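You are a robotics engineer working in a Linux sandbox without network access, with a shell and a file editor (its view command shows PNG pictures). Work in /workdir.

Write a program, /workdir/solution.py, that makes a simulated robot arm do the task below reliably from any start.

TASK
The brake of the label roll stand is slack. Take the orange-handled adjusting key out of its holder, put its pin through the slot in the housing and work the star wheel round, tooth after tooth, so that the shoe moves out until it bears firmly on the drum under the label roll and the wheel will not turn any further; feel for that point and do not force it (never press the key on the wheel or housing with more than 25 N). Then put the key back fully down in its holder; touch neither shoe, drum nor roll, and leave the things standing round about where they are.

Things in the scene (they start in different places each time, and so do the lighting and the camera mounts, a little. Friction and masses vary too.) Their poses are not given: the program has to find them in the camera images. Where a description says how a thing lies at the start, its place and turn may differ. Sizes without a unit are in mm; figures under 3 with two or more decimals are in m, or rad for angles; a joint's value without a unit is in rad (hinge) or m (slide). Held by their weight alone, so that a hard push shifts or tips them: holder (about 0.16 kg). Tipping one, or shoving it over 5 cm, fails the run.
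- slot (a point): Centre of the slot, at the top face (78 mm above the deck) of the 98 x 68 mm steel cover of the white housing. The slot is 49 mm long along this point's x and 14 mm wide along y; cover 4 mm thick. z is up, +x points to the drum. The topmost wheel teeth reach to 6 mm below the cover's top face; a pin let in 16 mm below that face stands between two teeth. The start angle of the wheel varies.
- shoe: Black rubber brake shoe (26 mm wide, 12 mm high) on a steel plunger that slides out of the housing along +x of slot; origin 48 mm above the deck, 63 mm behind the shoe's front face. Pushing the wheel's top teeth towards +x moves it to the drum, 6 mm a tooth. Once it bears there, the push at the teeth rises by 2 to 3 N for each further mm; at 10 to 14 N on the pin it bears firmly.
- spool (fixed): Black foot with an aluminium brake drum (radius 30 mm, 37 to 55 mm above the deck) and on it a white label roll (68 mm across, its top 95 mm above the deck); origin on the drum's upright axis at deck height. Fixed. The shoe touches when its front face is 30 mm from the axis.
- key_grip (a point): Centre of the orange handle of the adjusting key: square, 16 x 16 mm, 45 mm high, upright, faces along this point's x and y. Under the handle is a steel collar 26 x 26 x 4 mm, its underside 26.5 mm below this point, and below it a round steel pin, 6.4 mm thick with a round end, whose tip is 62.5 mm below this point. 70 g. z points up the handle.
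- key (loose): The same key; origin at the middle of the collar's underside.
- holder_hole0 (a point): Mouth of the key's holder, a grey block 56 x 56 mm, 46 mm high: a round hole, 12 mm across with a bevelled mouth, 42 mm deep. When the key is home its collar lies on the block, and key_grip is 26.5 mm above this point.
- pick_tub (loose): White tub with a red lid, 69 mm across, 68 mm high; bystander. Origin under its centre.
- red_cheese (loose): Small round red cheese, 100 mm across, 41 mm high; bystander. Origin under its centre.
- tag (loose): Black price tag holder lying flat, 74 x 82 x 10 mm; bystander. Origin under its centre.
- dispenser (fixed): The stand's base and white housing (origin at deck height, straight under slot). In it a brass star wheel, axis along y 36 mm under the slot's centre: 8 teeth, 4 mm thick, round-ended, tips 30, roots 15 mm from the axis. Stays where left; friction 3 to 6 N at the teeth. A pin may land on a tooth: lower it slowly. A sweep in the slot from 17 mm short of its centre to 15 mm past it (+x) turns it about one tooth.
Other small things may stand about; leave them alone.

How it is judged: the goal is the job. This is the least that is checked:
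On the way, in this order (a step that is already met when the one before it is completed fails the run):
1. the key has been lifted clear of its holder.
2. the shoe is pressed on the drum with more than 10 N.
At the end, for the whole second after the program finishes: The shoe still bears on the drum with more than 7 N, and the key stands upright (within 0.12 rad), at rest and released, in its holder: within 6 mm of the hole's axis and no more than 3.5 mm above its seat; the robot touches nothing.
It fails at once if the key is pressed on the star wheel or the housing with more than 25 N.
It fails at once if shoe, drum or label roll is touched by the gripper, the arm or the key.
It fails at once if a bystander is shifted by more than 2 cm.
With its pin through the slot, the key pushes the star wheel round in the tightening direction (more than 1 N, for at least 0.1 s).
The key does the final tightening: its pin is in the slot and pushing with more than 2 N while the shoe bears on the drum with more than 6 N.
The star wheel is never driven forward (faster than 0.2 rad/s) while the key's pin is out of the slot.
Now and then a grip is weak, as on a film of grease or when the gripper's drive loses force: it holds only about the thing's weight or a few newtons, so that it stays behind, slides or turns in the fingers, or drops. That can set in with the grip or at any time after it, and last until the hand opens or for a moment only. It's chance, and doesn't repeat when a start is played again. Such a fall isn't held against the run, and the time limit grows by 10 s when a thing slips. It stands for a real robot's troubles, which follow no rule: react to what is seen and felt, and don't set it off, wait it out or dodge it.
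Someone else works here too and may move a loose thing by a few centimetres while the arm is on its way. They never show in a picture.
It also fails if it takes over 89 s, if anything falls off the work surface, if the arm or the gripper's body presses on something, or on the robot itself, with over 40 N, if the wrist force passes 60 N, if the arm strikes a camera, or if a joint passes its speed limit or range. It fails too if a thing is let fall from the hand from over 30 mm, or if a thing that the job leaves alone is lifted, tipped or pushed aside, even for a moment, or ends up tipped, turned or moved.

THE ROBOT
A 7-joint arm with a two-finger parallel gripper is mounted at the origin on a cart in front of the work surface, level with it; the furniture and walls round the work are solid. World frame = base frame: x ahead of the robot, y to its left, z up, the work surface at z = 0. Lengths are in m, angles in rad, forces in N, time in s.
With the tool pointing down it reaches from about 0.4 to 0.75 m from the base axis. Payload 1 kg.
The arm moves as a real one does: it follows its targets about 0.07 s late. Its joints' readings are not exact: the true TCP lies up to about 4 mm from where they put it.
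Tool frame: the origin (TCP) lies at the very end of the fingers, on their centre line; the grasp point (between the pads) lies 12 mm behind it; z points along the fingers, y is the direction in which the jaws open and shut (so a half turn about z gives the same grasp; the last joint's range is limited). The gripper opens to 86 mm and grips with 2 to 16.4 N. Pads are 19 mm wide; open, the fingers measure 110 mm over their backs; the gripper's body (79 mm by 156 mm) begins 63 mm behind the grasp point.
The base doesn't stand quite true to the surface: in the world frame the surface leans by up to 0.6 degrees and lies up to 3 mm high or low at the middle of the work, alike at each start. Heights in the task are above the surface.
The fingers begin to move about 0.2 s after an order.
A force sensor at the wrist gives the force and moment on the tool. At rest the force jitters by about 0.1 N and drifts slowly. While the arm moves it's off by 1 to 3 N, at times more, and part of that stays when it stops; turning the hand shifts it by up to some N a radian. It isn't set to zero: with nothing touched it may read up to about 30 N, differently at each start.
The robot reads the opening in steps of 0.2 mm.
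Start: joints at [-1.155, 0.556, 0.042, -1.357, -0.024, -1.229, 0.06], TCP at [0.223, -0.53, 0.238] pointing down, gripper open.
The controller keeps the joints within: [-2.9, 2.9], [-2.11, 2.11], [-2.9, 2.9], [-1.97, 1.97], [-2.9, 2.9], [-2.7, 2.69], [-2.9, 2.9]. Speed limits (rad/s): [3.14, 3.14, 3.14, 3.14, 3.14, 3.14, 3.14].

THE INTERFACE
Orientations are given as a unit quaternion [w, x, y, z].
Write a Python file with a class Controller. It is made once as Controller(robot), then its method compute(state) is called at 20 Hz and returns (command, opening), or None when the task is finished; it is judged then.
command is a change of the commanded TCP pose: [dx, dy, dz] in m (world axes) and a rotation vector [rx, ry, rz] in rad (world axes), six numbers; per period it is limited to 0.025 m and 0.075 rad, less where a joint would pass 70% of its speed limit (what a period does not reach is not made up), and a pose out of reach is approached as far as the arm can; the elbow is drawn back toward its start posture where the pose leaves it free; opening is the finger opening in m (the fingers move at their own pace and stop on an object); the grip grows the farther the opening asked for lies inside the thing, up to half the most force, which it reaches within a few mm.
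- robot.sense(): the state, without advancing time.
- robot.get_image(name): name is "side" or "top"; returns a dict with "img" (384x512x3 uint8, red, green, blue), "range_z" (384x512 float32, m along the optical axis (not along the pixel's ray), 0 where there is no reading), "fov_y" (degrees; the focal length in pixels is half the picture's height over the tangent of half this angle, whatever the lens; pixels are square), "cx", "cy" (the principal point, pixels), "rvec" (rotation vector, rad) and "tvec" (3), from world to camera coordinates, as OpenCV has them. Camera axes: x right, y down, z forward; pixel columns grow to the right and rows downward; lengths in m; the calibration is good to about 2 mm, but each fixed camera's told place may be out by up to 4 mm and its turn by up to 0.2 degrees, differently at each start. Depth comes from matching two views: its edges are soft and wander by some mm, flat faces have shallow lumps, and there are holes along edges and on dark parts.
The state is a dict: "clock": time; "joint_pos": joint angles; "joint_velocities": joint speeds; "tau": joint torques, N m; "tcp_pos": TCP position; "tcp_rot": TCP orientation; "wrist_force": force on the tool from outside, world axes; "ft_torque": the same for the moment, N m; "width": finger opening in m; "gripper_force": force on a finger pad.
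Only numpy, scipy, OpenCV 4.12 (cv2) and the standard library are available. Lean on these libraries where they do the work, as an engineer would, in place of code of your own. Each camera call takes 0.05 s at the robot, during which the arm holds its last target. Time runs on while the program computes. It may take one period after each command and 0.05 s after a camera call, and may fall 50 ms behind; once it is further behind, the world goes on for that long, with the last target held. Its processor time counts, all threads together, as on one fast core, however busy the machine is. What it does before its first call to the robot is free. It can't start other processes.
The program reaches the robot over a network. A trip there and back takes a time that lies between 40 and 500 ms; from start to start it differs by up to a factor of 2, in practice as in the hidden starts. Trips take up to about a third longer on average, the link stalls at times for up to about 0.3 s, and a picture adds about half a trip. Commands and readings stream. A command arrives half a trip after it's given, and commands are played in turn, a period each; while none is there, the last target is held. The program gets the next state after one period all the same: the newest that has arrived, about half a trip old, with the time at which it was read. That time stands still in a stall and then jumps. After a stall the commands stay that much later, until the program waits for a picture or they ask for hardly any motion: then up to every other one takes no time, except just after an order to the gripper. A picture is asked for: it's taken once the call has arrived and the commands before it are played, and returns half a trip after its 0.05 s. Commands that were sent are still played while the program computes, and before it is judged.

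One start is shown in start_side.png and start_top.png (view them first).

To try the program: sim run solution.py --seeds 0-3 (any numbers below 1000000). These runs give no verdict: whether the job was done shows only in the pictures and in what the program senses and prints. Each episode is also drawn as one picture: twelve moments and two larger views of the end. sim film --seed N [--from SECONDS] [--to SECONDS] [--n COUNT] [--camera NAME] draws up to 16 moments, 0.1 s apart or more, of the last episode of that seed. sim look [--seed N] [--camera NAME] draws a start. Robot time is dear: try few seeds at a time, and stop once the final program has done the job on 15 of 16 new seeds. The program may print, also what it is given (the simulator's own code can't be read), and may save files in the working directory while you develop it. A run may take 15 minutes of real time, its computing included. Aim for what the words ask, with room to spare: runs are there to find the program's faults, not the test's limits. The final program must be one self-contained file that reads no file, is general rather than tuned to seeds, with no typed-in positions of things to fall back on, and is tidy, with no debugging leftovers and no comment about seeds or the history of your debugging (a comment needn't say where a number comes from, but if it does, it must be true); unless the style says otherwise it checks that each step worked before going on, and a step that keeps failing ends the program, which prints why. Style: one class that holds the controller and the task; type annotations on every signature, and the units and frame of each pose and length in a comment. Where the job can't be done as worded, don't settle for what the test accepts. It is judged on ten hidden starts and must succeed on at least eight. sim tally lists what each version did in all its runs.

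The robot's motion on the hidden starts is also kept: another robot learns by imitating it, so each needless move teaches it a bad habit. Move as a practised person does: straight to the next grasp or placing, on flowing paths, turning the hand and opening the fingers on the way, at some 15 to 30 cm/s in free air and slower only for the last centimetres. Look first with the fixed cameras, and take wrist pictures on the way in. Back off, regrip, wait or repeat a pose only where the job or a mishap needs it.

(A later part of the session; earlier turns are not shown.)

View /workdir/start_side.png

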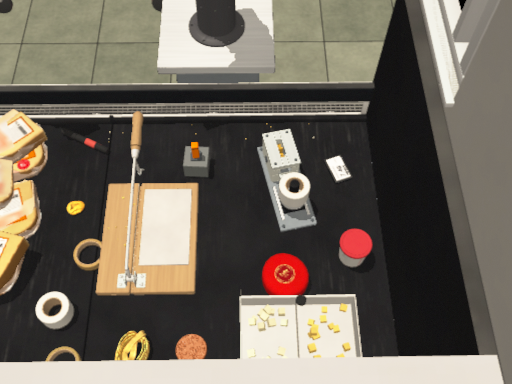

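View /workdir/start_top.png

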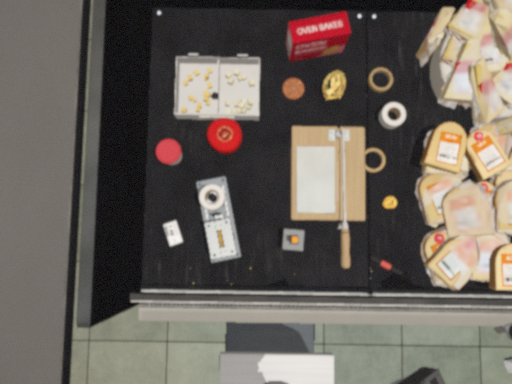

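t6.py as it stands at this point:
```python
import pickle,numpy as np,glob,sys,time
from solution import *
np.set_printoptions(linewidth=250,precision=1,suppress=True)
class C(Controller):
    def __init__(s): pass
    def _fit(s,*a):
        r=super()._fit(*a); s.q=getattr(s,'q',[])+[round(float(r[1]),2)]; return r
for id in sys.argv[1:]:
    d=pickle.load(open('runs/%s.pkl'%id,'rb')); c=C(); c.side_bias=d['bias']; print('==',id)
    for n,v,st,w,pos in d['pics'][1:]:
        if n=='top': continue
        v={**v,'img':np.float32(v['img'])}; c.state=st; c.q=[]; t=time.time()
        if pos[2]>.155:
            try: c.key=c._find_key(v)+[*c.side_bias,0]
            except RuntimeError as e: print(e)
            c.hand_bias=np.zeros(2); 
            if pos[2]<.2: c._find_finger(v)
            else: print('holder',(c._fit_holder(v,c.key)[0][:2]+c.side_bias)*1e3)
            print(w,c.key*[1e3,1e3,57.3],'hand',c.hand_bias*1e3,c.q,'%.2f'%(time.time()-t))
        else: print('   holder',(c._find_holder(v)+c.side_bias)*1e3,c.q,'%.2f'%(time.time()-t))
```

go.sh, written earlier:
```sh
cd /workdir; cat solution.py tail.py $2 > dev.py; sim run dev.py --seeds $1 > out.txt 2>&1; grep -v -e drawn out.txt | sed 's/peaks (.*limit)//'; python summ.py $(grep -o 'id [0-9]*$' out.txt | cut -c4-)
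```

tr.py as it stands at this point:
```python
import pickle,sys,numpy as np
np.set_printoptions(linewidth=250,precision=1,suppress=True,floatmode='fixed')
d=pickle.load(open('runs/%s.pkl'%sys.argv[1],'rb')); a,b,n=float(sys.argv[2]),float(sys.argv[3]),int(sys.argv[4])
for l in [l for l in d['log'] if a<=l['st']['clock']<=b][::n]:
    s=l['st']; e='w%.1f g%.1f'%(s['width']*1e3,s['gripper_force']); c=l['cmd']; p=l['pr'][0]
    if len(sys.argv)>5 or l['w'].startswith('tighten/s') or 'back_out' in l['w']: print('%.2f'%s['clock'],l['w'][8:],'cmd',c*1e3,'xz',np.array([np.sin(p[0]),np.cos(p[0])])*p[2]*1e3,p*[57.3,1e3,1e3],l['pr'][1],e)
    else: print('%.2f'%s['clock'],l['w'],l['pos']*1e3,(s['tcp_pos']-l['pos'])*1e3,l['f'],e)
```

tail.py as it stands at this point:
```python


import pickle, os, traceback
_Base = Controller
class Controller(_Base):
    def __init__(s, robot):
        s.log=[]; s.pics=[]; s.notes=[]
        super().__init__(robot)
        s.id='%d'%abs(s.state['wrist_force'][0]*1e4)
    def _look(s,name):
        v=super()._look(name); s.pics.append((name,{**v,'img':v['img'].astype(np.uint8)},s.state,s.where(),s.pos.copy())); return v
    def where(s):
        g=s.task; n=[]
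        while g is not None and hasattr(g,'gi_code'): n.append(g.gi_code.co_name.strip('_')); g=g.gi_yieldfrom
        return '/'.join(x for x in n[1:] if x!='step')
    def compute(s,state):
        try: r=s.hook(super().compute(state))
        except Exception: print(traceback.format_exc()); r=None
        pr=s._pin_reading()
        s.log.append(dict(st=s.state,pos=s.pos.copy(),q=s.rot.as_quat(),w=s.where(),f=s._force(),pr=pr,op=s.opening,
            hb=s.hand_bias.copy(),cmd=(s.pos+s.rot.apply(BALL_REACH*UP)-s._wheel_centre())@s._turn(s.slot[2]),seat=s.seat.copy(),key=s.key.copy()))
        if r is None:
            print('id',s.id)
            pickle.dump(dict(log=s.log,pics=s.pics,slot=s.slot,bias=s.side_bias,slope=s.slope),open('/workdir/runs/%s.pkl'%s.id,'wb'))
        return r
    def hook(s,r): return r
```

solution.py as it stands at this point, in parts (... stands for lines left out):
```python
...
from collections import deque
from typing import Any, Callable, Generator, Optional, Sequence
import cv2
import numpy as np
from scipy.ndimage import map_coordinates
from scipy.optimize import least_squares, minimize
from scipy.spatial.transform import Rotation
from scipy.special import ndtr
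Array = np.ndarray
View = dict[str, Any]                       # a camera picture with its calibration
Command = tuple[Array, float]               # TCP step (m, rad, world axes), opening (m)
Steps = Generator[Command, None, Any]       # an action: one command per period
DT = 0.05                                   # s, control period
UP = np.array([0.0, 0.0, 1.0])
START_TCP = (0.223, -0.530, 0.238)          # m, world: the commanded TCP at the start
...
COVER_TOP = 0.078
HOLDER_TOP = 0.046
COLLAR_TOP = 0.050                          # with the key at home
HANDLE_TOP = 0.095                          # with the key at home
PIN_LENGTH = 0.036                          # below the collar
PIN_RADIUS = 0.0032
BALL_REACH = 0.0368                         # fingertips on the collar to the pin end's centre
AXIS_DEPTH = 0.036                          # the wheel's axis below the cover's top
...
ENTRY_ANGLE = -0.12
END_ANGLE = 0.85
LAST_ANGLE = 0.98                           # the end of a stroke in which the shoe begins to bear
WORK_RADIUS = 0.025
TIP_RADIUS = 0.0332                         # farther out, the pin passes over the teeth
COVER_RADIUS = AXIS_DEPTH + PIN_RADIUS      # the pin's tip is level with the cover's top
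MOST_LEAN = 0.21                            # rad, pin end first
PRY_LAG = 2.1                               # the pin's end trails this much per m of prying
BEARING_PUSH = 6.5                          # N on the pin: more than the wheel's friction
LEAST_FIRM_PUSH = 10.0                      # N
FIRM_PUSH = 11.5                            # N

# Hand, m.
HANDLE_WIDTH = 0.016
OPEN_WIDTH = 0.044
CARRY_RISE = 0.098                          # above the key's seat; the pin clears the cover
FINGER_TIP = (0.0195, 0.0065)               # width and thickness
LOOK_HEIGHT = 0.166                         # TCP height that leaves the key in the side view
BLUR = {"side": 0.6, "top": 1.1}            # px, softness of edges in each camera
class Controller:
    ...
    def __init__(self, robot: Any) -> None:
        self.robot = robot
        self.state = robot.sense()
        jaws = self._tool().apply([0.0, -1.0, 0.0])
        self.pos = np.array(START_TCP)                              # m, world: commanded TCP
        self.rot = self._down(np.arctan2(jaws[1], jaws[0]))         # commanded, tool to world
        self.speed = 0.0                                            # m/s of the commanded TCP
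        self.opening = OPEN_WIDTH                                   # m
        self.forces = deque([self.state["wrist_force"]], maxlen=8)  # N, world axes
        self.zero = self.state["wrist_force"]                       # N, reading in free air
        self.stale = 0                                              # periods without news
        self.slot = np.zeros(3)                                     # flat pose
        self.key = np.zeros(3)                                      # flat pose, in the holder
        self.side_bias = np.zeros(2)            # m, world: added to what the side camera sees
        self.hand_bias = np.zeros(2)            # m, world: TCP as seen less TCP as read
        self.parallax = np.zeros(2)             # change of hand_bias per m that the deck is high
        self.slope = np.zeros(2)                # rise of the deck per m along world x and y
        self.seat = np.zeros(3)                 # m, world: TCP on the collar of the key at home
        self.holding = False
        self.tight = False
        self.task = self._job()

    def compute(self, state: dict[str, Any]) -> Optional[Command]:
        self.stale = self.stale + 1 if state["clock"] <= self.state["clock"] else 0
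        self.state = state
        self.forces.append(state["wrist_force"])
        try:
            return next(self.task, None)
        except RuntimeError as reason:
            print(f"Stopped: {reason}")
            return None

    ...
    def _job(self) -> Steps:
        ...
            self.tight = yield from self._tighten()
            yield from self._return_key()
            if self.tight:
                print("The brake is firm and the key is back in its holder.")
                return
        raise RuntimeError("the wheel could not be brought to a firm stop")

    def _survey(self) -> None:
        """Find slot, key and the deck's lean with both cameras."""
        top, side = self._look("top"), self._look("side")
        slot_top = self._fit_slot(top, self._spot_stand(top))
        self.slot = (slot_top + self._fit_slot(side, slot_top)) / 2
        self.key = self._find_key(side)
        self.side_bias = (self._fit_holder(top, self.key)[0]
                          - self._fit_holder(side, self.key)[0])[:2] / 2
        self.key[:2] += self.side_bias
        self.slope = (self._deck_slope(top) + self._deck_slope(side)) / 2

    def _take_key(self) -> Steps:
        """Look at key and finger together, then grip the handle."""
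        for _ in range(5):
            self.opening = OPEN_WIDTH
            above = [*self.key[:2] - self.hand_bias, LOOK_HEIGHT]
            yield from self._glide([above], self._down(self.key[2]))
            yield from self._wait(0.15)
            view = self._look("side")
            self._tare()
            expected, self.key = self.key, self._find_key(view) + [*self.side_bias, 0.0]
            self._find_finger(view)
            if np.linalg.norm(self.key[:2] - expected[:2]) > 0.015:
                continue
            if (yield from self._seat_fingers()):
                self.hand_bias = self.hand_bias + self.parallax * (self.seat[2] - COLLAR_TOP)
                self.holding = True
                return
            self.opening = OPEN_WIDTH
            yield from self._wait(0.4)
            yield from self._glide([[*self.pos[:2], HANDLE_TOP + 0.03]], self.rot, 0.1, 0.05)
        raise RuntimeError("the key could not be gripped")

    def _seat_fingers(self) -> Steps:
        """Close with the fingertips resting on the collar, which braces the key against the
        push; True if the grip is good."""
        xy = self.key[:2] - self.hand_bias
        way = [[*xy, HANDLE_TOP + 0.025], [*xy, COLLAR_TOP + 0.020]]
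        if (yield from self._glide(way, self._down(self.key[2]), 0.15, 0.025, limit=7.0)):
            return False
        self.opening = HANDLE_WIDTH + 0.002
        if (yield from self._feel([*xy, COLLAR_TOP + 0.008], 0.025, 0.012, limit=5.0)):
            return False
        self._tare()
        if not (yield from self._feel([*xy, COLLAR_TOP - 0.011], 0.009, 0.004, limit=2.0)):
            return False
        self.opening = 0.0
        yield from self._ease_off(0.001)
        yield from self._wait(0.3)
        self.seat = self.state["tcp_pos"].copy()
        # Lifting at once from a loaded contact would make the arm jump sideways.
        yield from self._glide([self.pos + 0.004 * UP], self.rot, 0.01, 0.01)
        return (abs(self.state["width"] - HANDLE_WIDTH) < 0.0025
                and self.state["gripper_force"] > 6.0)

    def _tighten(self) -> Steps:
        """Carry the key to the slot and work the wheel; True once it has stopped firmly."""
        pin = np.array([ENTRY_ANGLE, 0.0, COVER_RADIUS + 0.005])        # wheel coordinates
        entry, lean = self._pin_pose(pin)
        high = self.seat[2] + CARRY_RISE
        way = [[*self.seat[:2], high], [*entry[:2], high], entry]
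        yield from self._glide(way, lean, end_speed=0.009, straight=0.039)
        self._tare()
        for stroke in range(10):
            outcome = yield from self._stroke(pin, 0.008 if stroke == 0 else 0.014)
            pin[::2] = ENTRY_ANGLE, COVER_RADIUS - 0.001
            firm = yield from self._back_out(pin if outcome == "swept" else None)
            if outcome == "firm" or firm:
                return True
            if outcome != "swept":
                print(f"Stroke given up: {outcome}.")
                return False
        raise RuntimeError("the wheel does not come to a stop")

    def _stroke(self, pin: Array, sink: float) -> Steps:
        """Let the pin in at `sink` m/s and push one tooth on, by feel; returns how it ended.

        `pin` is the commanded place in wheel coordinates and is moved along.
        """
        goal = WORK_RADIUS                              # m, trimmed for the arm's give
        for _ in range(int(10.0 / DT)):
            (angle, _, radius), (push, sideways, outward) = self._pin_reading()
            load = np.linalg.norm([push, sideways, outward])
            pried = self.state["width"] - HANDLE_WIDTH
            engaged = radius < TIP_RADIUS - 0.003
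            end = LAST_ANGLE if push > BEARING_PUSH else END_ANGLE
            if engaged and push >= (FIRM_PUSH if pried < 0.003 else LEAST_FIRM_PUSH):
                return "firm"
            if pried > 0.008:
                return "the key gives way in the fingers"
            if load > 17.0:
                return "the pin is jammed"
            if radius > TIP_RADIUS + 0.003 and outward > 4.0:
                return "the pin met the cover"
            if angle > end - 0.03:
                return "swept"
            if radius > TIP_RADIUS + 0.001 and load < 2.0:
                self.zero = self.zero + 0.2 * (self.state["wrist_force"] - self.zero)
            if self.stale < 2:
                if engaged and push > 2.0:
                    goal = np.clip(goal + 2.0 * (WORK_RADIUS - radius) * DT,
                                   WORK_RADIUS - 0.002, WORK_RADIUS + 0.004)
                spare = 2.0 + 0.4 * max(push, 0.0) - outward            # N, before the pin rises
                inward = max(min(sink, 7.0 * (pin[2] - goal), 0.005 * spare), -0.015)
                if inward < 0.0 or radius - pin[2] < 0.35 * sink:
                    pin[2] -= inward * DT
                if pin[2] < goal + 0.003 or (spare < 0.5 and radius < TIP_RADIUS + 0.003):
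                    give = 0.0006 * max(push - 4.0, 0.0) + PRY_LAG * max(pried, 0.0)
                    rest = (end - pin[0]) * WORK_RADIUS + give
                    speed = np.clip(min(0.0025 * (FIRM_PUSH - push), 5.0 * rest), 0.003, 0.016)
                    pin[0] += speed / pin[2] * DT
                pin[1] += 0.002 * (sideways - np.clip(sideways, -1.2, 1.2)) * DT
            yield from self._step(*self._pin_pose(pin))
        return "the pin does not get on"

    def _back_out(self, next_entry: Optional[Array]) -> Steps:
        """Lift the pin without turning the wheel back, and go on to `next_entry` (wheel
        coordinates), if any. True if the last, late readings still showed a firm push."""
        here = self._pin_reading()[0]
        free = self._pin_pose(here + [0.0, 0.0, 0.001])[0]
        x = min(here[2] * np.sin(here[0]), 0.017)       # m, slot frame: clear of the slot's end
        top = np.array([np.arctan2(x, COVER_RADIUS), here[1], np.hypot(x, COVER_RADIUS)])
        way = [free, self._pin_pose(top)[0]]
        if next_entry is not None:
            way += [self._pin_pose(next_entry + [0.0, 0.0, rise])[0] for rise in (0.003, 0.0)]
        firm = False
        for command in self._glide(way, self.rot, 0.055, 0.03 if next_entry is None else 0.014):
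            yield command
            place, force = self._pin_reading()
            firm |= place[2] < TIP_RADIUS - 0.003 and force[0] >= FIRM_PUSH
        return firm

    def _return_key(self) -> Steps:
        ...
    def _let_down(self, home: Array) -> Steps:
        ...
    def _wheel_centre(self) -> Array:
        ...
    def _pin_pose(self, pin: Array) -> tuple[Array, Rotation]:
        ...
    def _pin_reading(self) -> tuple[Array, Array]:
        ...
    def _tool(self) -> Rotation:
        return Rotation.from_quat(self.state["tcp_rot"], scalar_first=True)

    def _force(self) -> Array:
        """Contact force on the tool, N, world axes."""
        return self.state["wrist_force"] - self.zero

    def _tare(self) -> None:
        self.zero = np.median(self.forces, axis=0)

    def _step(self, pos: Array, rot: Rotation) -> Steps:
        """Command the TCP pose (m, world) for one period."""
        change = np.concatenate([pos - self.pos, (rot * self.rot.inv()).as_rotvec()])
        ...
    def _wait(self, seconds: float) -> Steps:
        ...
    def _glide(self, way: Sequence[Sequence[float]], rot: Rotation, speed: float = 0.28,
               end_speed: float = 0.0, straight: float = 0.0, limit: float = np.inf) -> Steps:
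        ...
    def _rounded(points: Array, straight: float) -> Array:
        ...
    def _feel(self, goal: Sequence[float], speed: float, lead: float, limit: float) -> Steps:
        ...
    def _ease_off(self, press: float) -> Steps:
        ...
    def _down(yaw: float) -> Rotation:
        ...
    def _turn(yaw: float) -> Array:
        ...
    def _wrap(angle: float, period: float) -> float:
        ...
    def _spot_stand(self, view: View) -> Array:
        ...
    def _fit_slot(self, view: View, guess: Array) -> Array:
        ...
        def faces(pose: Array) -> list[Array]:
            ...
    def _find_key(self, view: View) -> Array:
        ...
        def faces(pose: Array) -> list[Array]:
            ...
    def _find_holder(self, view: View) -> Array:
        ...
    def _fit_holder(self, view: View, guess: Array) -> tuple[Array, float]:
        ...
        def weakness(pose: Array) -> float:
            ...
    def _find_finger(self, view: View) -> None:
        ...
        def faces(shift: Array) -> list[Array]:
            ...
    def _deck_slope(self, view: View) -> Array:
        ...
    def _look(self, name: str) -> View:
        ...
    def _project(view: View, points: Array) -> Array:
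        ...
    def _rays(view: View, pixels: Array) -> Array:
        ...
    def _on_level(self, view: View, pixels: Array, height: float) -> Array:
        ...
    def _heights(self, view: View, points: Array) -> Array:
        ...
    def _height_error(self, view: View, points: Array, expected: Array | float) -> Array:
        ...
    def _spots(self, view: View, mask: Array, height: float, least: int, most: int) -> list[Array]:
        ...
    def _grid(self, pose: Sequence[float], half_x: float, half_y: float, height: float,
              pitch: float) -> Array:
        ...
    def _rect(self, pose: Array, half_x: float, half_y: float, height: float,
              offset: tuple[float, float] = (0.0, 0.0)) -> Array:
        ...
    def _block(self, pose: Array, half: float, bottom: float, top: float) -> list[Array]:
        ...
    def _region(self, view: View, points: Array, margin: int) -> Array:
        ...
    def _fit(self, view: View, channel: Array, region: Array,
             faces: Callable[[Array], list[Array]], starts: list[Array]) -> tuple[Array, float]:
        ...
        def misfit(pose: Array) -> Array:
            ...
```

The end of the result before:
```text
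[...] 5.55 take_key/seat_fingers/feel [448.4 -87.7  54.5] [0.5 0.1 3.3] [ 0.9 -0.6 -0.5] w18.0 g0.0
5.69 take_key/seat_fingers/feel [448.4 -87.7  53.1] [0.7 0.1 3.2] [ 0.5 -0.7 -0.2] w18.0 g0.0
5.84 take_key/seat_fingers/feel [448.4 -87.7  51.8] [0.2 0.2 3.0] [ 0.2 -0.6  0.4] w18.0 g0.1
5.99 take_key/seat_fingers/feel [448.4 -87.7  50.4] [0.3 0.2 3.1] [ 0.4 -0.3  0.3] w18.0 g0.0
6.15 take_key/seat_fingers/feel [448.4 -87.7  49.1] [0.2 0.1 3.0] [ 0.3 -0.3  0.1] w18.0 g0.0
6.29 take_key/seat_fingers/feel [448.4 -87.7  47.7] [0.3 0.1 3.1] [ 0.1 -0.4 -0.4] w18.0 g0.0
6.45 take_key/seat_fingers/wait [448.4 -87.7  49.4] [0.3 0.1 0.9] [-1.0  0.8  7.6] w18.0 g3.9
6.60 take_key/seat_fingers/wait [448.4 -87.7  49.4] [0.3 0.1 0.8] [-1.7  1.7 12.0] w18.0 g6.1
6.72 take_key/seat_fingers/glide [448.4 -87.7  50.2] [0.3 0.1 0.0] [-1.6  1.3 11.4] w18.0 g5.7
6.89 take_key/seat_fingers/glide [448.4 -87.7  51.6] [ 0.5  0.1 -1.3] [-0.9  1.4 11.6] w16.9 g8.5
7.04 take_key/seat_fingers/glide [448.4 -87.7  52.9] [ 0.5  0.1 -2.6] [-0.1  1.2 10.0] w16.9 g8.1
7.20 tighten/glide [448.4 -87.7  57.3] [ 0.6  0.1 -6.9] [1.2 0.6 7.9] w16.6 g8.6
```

```bash
cd /workdir; python - <<'E'
s=open('solution.py').read()
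def sub(a,b,new):
    global s
    i=s.index(a); j=s.index(b,i); s=s[:i]+new+s[j:]
def rep(a,b):
    global s
    assert a in s,a
    s=s.replace(a,b)
rep('''        try:
            return next''','''        if self.holding and state["width"] < HANDLE_WIDTH - 0.005:
            print("The key has slipped from the fingers.")
            self.holding = False
            self.task = self._recover()
        try:
            return next''')
rep('''        self.task = self._job()
''','''        self.rounds = 0                         # times that the key has been fetched
        self.task = self._begin()
''')
sub("    def _job(","    def _survey",'''    def _begin(self) -> Steps:
        self._survey()
        yield from self._work()

    def _work(self) -> Steps:
        """Fetch the key, tighten and return it; a slipping key is gripped anew at its holder."""
        while not self.tight:
            self.rounds += 1
            if self.rounds > 4:
                raise RuntimeError("the wheel could not be brought to a firm stop")
            yield from self._take_key()
            yield from self._tighten()
            yield from self._return_key()
        print("The brake is firm and the key is back in its holder.")

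    def _recover(self) -> Steps:
        """Go on after the key has left the fingers."""
        self.opening = OPEN_WIDTH
        yield from self._glide([[*self.pos[:2], max(self.pos[2] + 0.01, LOOK_HEIGHT)]], self.rot)
        yield from self._work()

''')
rep('''            self.opening = OPEN_WIDTH
            yield from self._wait(0.4)
            yield from self._glide([[*self.pos[:2], HANDLE_TOP + 0.03]], self.rot, 0.1, 0.05)
''','''            print("The grip is not good; gripping again.")
            self.opening = OPEN_WIDTH
            yield from self._glide([self.pos + 0.008 * UP], self.rot, 0.015, 0.015)
            yield from self._glide([[*self.pos[:2], HANDLE_TOP + 0.03]], self.rot, 0.1, 0.1)
''')
rep('''        # Lifting at once from a loaded contact would make the arm jump sideways.
        yield from self._glide([self.pos + 0.004 * UP], self.rot, 0.01, 0.01)
''','''        # The shoulder breaks loose last, so a brisk, straight lift would jerk towards the base.
        outward = np.array([*xy, 0.0]) / np.linalg.norm(xy)
        yield from self._glide([self.pos + 0.006 * UP + 0.003 * outward], self.rot, 0.015, 0.015)
''')
rep("straight=0.039","straight=0.037")
rep('''work the wheel; True once it has stopped firmly."""''','''work the wheel until it stops firmly or the key slips."""''')
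rep('''        yield from self._glide(way, lean, end_speed=0.009, straight=0.037)
''','''        if (yield from self._glide(way, lean, end_speed=0.009, straight=0.037, limit=10.0)):
            print("The key met something on its way to the slot.")
            return
''')
rep('''            firm = yield from self._back_out(pin if outcome == "swept" else None)
            if outcome == "firm" or firm:
                return True
            if outcome != "swept":
                print(f"Stroke given up: {outcome}.")
                return False
''','''            self.tight = outcome == "firm"
            yield from self._back_out(pin if outcome == "swept" else None)
            if self.tight:
                return
            if outcome != "swept":
                print(f"Stroke given up: {outcome}.")
                return
''')
rep('''if any. True if the last, late readings still showed a firm push."""''','''if any. The stroke's last readings arrive only now, and may be firm."""''')
rep("        firm = False\n","")
rep('''            firm |= place[2] < TIP_RADIUS - 0.003 and force[0] >= FIRM_PUSH
        return firm
''','''            self.tight |= place[2] < TIP_RADIUS - 0.003 and force[0] >= FIRM_PUSH
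''')
rep('''            if pried > 0.008:
''','''            if pried > (0.008 if load > BEARING_PUSH else 0.004) or self._grip() < 4.0:
''')
rep('''        self.stale = 0 ''','''        self.grips = deque([0.0], maxlen=3)                         # N on a pad
        self.stale = 0 ''')
rep('''        if self.holding and state''','''        self.grips.append(state["gripper_force"])
        if self.holding and state''')
rep('''    def _tare(''','''    def _grip(self) -> float:
        """Force on a finger pad, N, with brief dips left out."""
        return max(self.grips)

    def _tare(''')
rep("FIRM_PUSH = 11.5 ","FIRM_PUSH = 11.0 ")
rep("np.clip(min(0.0025 * (FIRM_PUSH - push), 5.0 * rest), 0.003, 0.016)","np.clip(min(0.0035 * (9.0 - push), 5.0 * rest), 0.004, 0.016)")
open('solution.py','w').write(s)
E
bash go.sh 6-13
```

```text
seed 6: ran (36.52 s, 0.38 s of it while the program computed)
  : {'wrist_N': 15.52, 'joint_speed': 0.35}
  printed:
    The brake is firm and the key is back in its holder.
    id 28143
seed 7: ran (4.68 s, 0.31 s of it while the program computed)
  : {'wrist_N': 5.85, 'joint_speed': 0.25}
  printed:
    Stopped: the key is not to be seen in its holder
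    id 15962
seed 8: ran (34.92 s, 0.33 s of it while the program computed)
  : {'wrist_N': 14.65, 'joint_speed': 0.34}
  printed:
    The brake is firm and the key is back in its holder.
    id 1753
seed 9: ran (31.38 s, 0.31 s of it while the program computed)
  : {'wrist_N': 15.51, 'joint_speed': 0.34}
  printed:
    The brake is firm and the key is back in its holder.
    id 28923
seed 10: ran (47.12 s, 0.5 s of it while the program computed)
  : {'wrist_N': 20.36, 'joint_speed': 0.31}
  printed:
    The key met something on its way to the slot.
    The key met something on its way to the slot.
    The key met something on its way to the slot.
    The key met something on its way to the slot.
    Stopped: the wheel could not be brought to a firm stop
    id 20013
seed 11: ran (2.09 s, 0.16 s of it while the program computed)
  : {'wrist_N': 1.52, 'joint_speed': 0.01}
  printed:
    Stopped: the key is not to be seen in its holder
    id 44230
seed 12: ran (1.97 s, 0.16 s of it while the program computed)
  : {'wrist_N': 1.52, 'joint_speed': 0.01}
  printed:
    Stopped: the key is not to be seen in its holder
    id 25656
seed 13: ran (31.26 s, 0.28 s of it while the program computed)
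  : {'wrist_N': 15.03, 'joint_speed': 0.32}
  printed:
    The brake is firm and the key is back in its holder.
    id 16246
8 run
== 28143 slot [578.1 135.6  19.7] slope [0.3 2.4] seat 50.8 hb [4.1 2.6] key [(466.1, 2.8, -17.3), (466.3, 2.7, -19.0), (465.4, 2.9, -13.9)] j4 -1.90
   work 0.5 (8.2s) F 13.6 
   st 9.4 (4.9s) first [14.3 -0.2 24.0] [ 2.9 -0.0  0.8] amax 52 r 22.8-26.0 push med 3.9 max 4.7 back -1.2 |F| 4.7 fy 0.8 w 16.9 g 8.8
   work 14.2 (0.9s) F 3.3 
   st 15.2 (3.5s) first [23.1 -0.1 42.7] [-1.6  0.5  1.3] amax 51 r 23.1-26.5 push med 3.6 max 4.3 back -0.9 |F| 4.3 fy -0.7 w 16.9 g 8.8
   work 18.6 (0.9s) F 1.7 
   st 19.5 (3.2s) first [ 3.2 -0.8 24.1] [2.6 0.4 1.2] amax 50 r 23.2-26.4 push med 3.8 max 4.2 back -0.7 |F| 4.3 fy 1.0 w 16.9 g 9.0
   work 22.8 (0.9s) F 1.3 
   st 23.6 (3.8s) first [ 2.5 -1.0 24.3] [2.3 0.1 1.1] amax 12 r 20.5-23.1 push med 9.2 max 11.1 back -0.6 |F| 16.2 fy -0.9 w 21.9 g 7.5
   work 27.4 (6.8s) F 16.2 
== 15962 slot [425.0  74.6  17.9] slope [-2.7  4.1] seat 0.0 hb [0.0 0.0] key [(436.4, -151.5, 9.0)] j4 -1.82
   work 0.4 (2.3s) F 7.6 
== 1753 slot [523.3 224.5  20.9] slope [-3.0  2.6] seat 50.9 hb [-0.2 -0.7] key [(441.5, -9.9, -12.8), (441.5, -9.8, -13.0), (441.1, -9.5, -9.0)] j4 -1.95
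   work 0.4 (8.1s) F 12.2 
   st 9.1 (4.3s) first [-6.5  0.1 26.4] [ 2.8 -0.0  0.8] amax 50 r 24.7-25.8 push med 3.9 max 4.7 back -0.7 |F| 4.9 fy -1.1 w 16.6 g 8.9
   work 13.4 (0.9s) F 3.0 
   st 14.3 (3.2s) first [ 5.7 -0.2 24.5] [2.2 0.3 0.9] amax 49 r 23.2-27.1 push med 3.9 max 4.9 back -0.9 |F| 4.9 fy 0.8 w 16.6 g 8.9
   work 17.4 (0.9s) F 1.4 
   st 18.3 (3.3s) first [ 4.4 -1.2 24.2] [2.5 0.0 0.9] amax 49 r 23.2-26.5 push med 3.8 max 9.0 back -1.2 |F| 9.2 fy -0.9 w 16.6 g 8.9
   work 21.6 (0.9s) F 7.4 
   st 22.5 (3.7s) first [ 2.1 -1.3 24.6] [2.3 0.1 0.8] amax 17 r 21.2-23.1 push med 8.0 max 10.1 back -1.3 |F| 14.7 fy 0.8 w 20.8 g 7.2
   work 26.2 (6.7s) F 14.7 
== 28923 slot [486.8 160.4  20.2] slope [-3.8  4.1] seat 50.7 hb [5.1 2.8] key [(475.7, -0.7, -15.5), (475.8, -0.9, -17.2), (474.1, 0.0, -11.9)] j4 -1.95
   work 0.6 (8.2s) F 15.0 
   st 9.3 (4.4s) first [-5.1 -0.0 26.4] [ 2.1 -0.0  0.7] amax 51 r 25.0-25.9 push med 4.0 max 4.6 back -0.9 |F| 4.7 fy -0.9 w 16.2 g 9.1
   work 13.7 (0.9s) F 2.2 
   st 14.6 (3.2s) first [ 8.0 -1.2 24.4] [ 2.5 -0.4  0.8] amax 51 r 23.3-27.5 push med 4.2 max 4.9 back -1.0 |F| 5.1 fy -1.0 w 16.2 g 9.1
   work 17.8 (0.9s) F 1.4 
   st 18.7 (3.6s) first [ 6.7 -0.2 24.3] [1.8 0.1 0.9] amax 52 r 23.3-27.6 push med 4.3 max 14.4 back -0.9 |F| 14.7 fy 1.7 w 16.2 g 9.2
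   work 22.2 (6.9s) F 14.6 
== 20013 slot [466.5  83.6   6.5] slope [-2.4  5.7] seat 50.3 hb [0.0 0.0] key [(410.8, -119.8, -1.5), (411.5, -120.1, 0.6), (411.4, -119.9, 4.1), (411.4, -119.9, 4.2), (412.4, -119.8, 10.1), (413.0, -119.6, 11.6)] j4 -1.96
   work 0.5 (40.2s) F 20.5 
== 44230 slot [441.3 106.6  16.9] slope [0.0 0.0] seat 0.0 hb [0.0 0.0] key [(0.0, 0.0, 0.0)] j4 -1.37
== 25656 slot [440.3 242.3  28.5] slope [0.0 0.0] seat 0.0 hb [0.0 0.0] key [(0.0, 0.0, 0.0)] j4 -1.37
== 16246 slot [501.6 159.8  -4.8] slope [0.7 4.1] seat 50.8 hb [-0.2  2.8] key [(480.0, 11.4, -8.0), (479.8, 11.1, -10.0), (479.5, 11.5, -6.4)] j4 -1.87
   work 0.4 (8.0s) F 11.1 
   st 8.8 (5.6s) first [-6.4  0.1 34.8] [ 0.7 -0.2  2.9] amax 50 r 24.3-34.7 push med 3.6 max 5.4 back -0.7 |F| 14.4 fy -1.0 w 16.0 g 8.2
   work 14.4 (0.9s) F 1.4 
   st 15.3 (3.0s) first [ 9.1 -1.0 24.6] [2.8 0.2 0.8] amax 49 r 23.6-27.4 push med 4.7 max 5.4 back -0.9 |F| 5.5 fy -0.7 w 16.0 g 8.2
   work 18.3 (0.9s) F 1.4 
   st 19.2 (3.8s) first [ 8.2 -1.0 24.5] [ 2.1 -0.1  0.5] amax 22 r 23.0-24.1 push med 9.0 max 10.8 back -1.1 |F| 12.1 fy -1.8 w 20.4 g 7.3
   work 22.9 (6.3s) F 11.8
```

```bash
cd /workdir; sed -i "s/n\[1:\] if x!='step'/n if x not in('step','work','begin','recover')/" tail.py; cat > pw.py <<'E'
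import pickle,sys,numpy as np,cv2
from solution import Controller as C
rows=[]
for a in sys.argv[1:]:
    id,ks=a.split(':'); d=pickle.load(open('runs/%s.pkl'%id,'rb'))
    for k in ks.split(','):
        n,v,st,w,pos=d['pics'][int(k)]
        c=C._project(v,np.array([.45,0.02,.08])).astype(int); b=cv2.resize(v['img'][max(c[1]-70,0):,c[0]-110:c[0]+110][:140],None,fx=2.6,fy=2.6,interpolation=cv2.INTER_CUBIC)
        cv2.putText(b,id+' '+k+' '+w,(2,12),0,.45,(0,255,255)); rows.append(b)
while len(rows)%3: rows.append(rows[0]*0)
cv2.imwrite('v0.png',np.vstack([np.hstack(rows[i:i+3]) for i in range(0,len(rows),3)])[...,::-1])
E
python pw.py 15962:0,1,2 20013:0,1,2 44230:0,1 25656:0,1 20013:3,4; python tr.py 15962 2.0 3.4 2;  python tr.py 20013 2.8 8 3; python t6.py 15962 44230 25656 2>&1 | tail -20
```

View /workdir/v0.png

```text
2.00 work/take_key/glide [ 386.9 -239.3  182.7] [-46.7 -83.7  16.4] [ 1.7 -0.6  0.6] w44.0 g0.0
2.10 work/take_key/glide [ 400.4 -215.5  178.2] [-46.6 -83.7  16.5] [-0.4 -0.6  0.6] w44.0 g0.0
2.19 work/take_key/glide [ 412.3 -194.4  174.2] [-45.9 -82.9  16.4] [-0.3 -0.9 -0.0] w44.0 g0.0
2.29 work/take_key/glide [ 421.8 -177.4  170.9] [-41.9 -76.1  15.4] [0.1 0.2 0.5] w44.0 g0.0
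2.39 work/take_key/glide [ 429.0 -164.7  168.5] [-35.4 -65.5  15.2] [ 0.2 -0.0  0.6] w44.0 g0.0
2.50 work/take_key/glide [ 433.3 -157.0  167.1] [-25.5 -49.1  13.9] [1.5 0.3 0.9] w44.0 g0.0
2.59 work/take_key/glide [ 435.4 -153.3  166.4] [-18.5 -36.0  11.3] [-0.4 -0.6  1.3] w44.0 g0.0
2.70 work/take_key/wait [ 436.4 -151.5  166.0] [-11.4 -21.9   8.2] [0.9 0.2 1.9] w44.0 g0.0
2.80 work/take_key/wait [ 436.4 -151.5  166.0] [ -6.4 -10.9   5.3] [-0.0 -0.1  1.1] w44.0 g0.0
2.83 work/take_key/glide [ 410.8 -119.8  166.0] [-12.7 -30.2  10.4] [ 0.0 -0.3  0.4] w44.0 g0.0
2.98 work/take_key/wait [ 410.8 -119.8  166.0] [ -4.4 -10.8   6.7] [0.1 0.8 1.2] w44.0 g0.0
3.55 work/take_key/seat_fingers/glide [ 410.8 -119.8  160.4] [-1.4 -0.3  5.6] [ 0.0 -0.2  0.1] w44.0 g0.0
3.70 work/take_key/seat_fingers/glide [ 410.8 -119.8  143.8] [-0.3 -0.1 22.4] [-0.4 -0.6  1.2] w44.0 g0.0
3.83 work/take_key/seat_fingers/glide [ 410.8 -119.8  121.4] [ 3.5  1.4 41.2] [-0.2 -0.9  1.3] w44.0 g0.0
4.01 work/take_key/seat_fingers/glide [ 410.8 -119.8   99.1] [ 4.0  1.3 43.9] [-0.8 -0.3  0.7] w44.0 g0.0
4.15 work/take_key/seat_fingers/glide [ 410.8 -119.8   79.3] [ 4.1  1.8 41.9] [-0.3  0.1  0.5] w44.0 g0.0
4.31 work/take_key/seat_fingers/glide [ 410.8 -119.8   70.0] [ 4.3  1.9 27.3] [-1.0  0.1  0.9] w44.0 g0.0
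4.46 work/take_key/seat_fingers/feel [ 410.8 -119.8   68.8] [3.5 2.1 8.7] [-0.3 -1.5  0.0] w44.0 g0.0
4.60 work/take_key/seat_fingers/feel [ 410.8 -119.8   65.0] [1.6 1.0 4.9] [-0.1 -1.2 -0.1] w44.0 g0.0
4.73 work/take_key/seat_fingers/feel [ 410.8 -119.8   61.2] [1.9 0.3 8.8] [-0.2 -0.8  0.2] w44.0 g0.0
4.80 work/take_key/seat_fingers/feel [ 410.8 -119.8   58.0] [ 1.7  0.2 10.8] [-0.5 -0.6  0.7] w39.0 g0.0
5.05 work/take_key/seat_fingers/feel [ 410.8 -119.8   58.0] [0.2 0.3 4.6] [ 0.3  0.1 -0.5] w18.2 g0.0
5.19 work/take_key/seat_fingers/feel [ 410.8 -119.8   58.0] [0.4 0.2 4.7] [-0.2  0.5 -0.3] w18.0 g0.1
5.35 work/take_key/seat_fingers/feel [ 410.8 -119.8   57.1] [0.7 0.2 2.1] [ 0.4  0.2 -0.5] w18.0 g0.0
5.50 work/take_key/seat_fingers/feel [ 410.8 -119.8   55.8] [0.2 0.2 2.5] [0.6 0.4 0.0] w18.0 g0.0
5.54 work/take_key/seat_fingers/feel [ 410.8 -119.8   54.4] [0.3 0.1 3.9] [ 0.4  0.4 -0.1] w18.0 g0.0
5.79 work/take_key/seat_fingers/feel [ 410.8 -119.8   53.1] [0.3 0.2 3.5] [-0.2  0.1 -0.2] w18.0 g0.0
5.95 work/take_key/seat_fingers/feel [ 410.8 -119.8   51.7] [0.4 0.1 3.8] [ 0.4  0.4 -0.3] w18.0 g0.0
6.11 work/take_key/seat_fingers/feel [ 410.8 -119.8   50.4] [0.5 0.1 3.7] [ 0.1  0.0 -0.4] w18.0 g0.0
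6.25 work/take_key/seat_fingers/feel [ 410.8 -119.8   49.0] [0.1 0.2 3.7] [ 0.2  0.6 -0.4] w18.0 g0.0
6.40 work/take_key/seat_fingers/feel [ 410.8 -119.8   47.7] [0.2 0.2 3.7] [ 0.1  0.7 -0.1] w18.0 g0.0
6.55 work/take_key/seat_fingers/ease_off [ 410.8 -119.8   49.5] [0.3 0.1 1.0] [-0.4  1.0  4.4] w18.0 g2.1
6.71 work/take_key/seat_fingers/wait [ 410.8 -119.8   49.5] [0.3 0.1 0.8] [-1.2  2.0 13.5] w18.0 g6.7
6.84 work/take_key/seat_fingers/wait [ 410.8 -119.8   49.5] [0.3 0.1 0.7] [-2.2  3.1 20.2] w18.0 g10.0
7.01 work/take_key/seat_fingers/glide [ 411.6 -120.0   51.1] [-0.5  0.3 -0.9] [-0.7  2.9 16.6] w18.0 g8.3
7.15 work/take_key/seat_fingers/glide [ 412.5 -120.3   53.0] [-1.8  0.6 -2.7] [-0.9  2.5 16.6] w16.7 g12.2
7.30 work/take_key/seat_fingers/glide [ 413.4 -120.6   54.9] [-2.7  0.9 -4.6] [-0.3  2.1 16.0] w16.7 g12.0
7.42 work/return_key/glide [ 413.7 -120.7   59.3] [-3.0  1.0 -9.0] [ 0.9  1.4 11.7] w16.6 g10.5
7.59 work/return_key/glide [ 413.7 -120.7   74.0] [ -3.0   1.0 -23.5] [1.1 0.2 3.6] w16.2 g9.4
7.73 work/return_key/glide [ 413.7 -120.6   99.6] [ -5.3   1.9 -48.3] [-0.1  0.3 -1.1] w16.2 g9.6
7.89 work/return_key/glide [ 413.2 -120.5  126.7] [ -2.0   0.7 -63.5] [-0.2  0.1 -1.9] w16.2 g9.6
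== 15962
holder [ 433.6 -162. ]
 [ 436.4 -151.5    9. ] hand [0. 0.] [0.26, 0.86] 0.07
the key is not to be seen in its holder
 [ 436.4 -151.5    9. ] hand [0. 0.] [0.24, 0.74, 0.31, 0.24, 0.57, 0.63] 0.11
== 44230
the key is not to be seen in its holder
Traceback (most recent call last):
  File "/workdir/t6.py", line 18, in <module>
    else: print('holder',(c._fit_holder(v,c.key)[0][:2]+c.side_bias)*1e3)
                                          ^^^^^
AttributeError: 'C' object has no attribute 'key'
```

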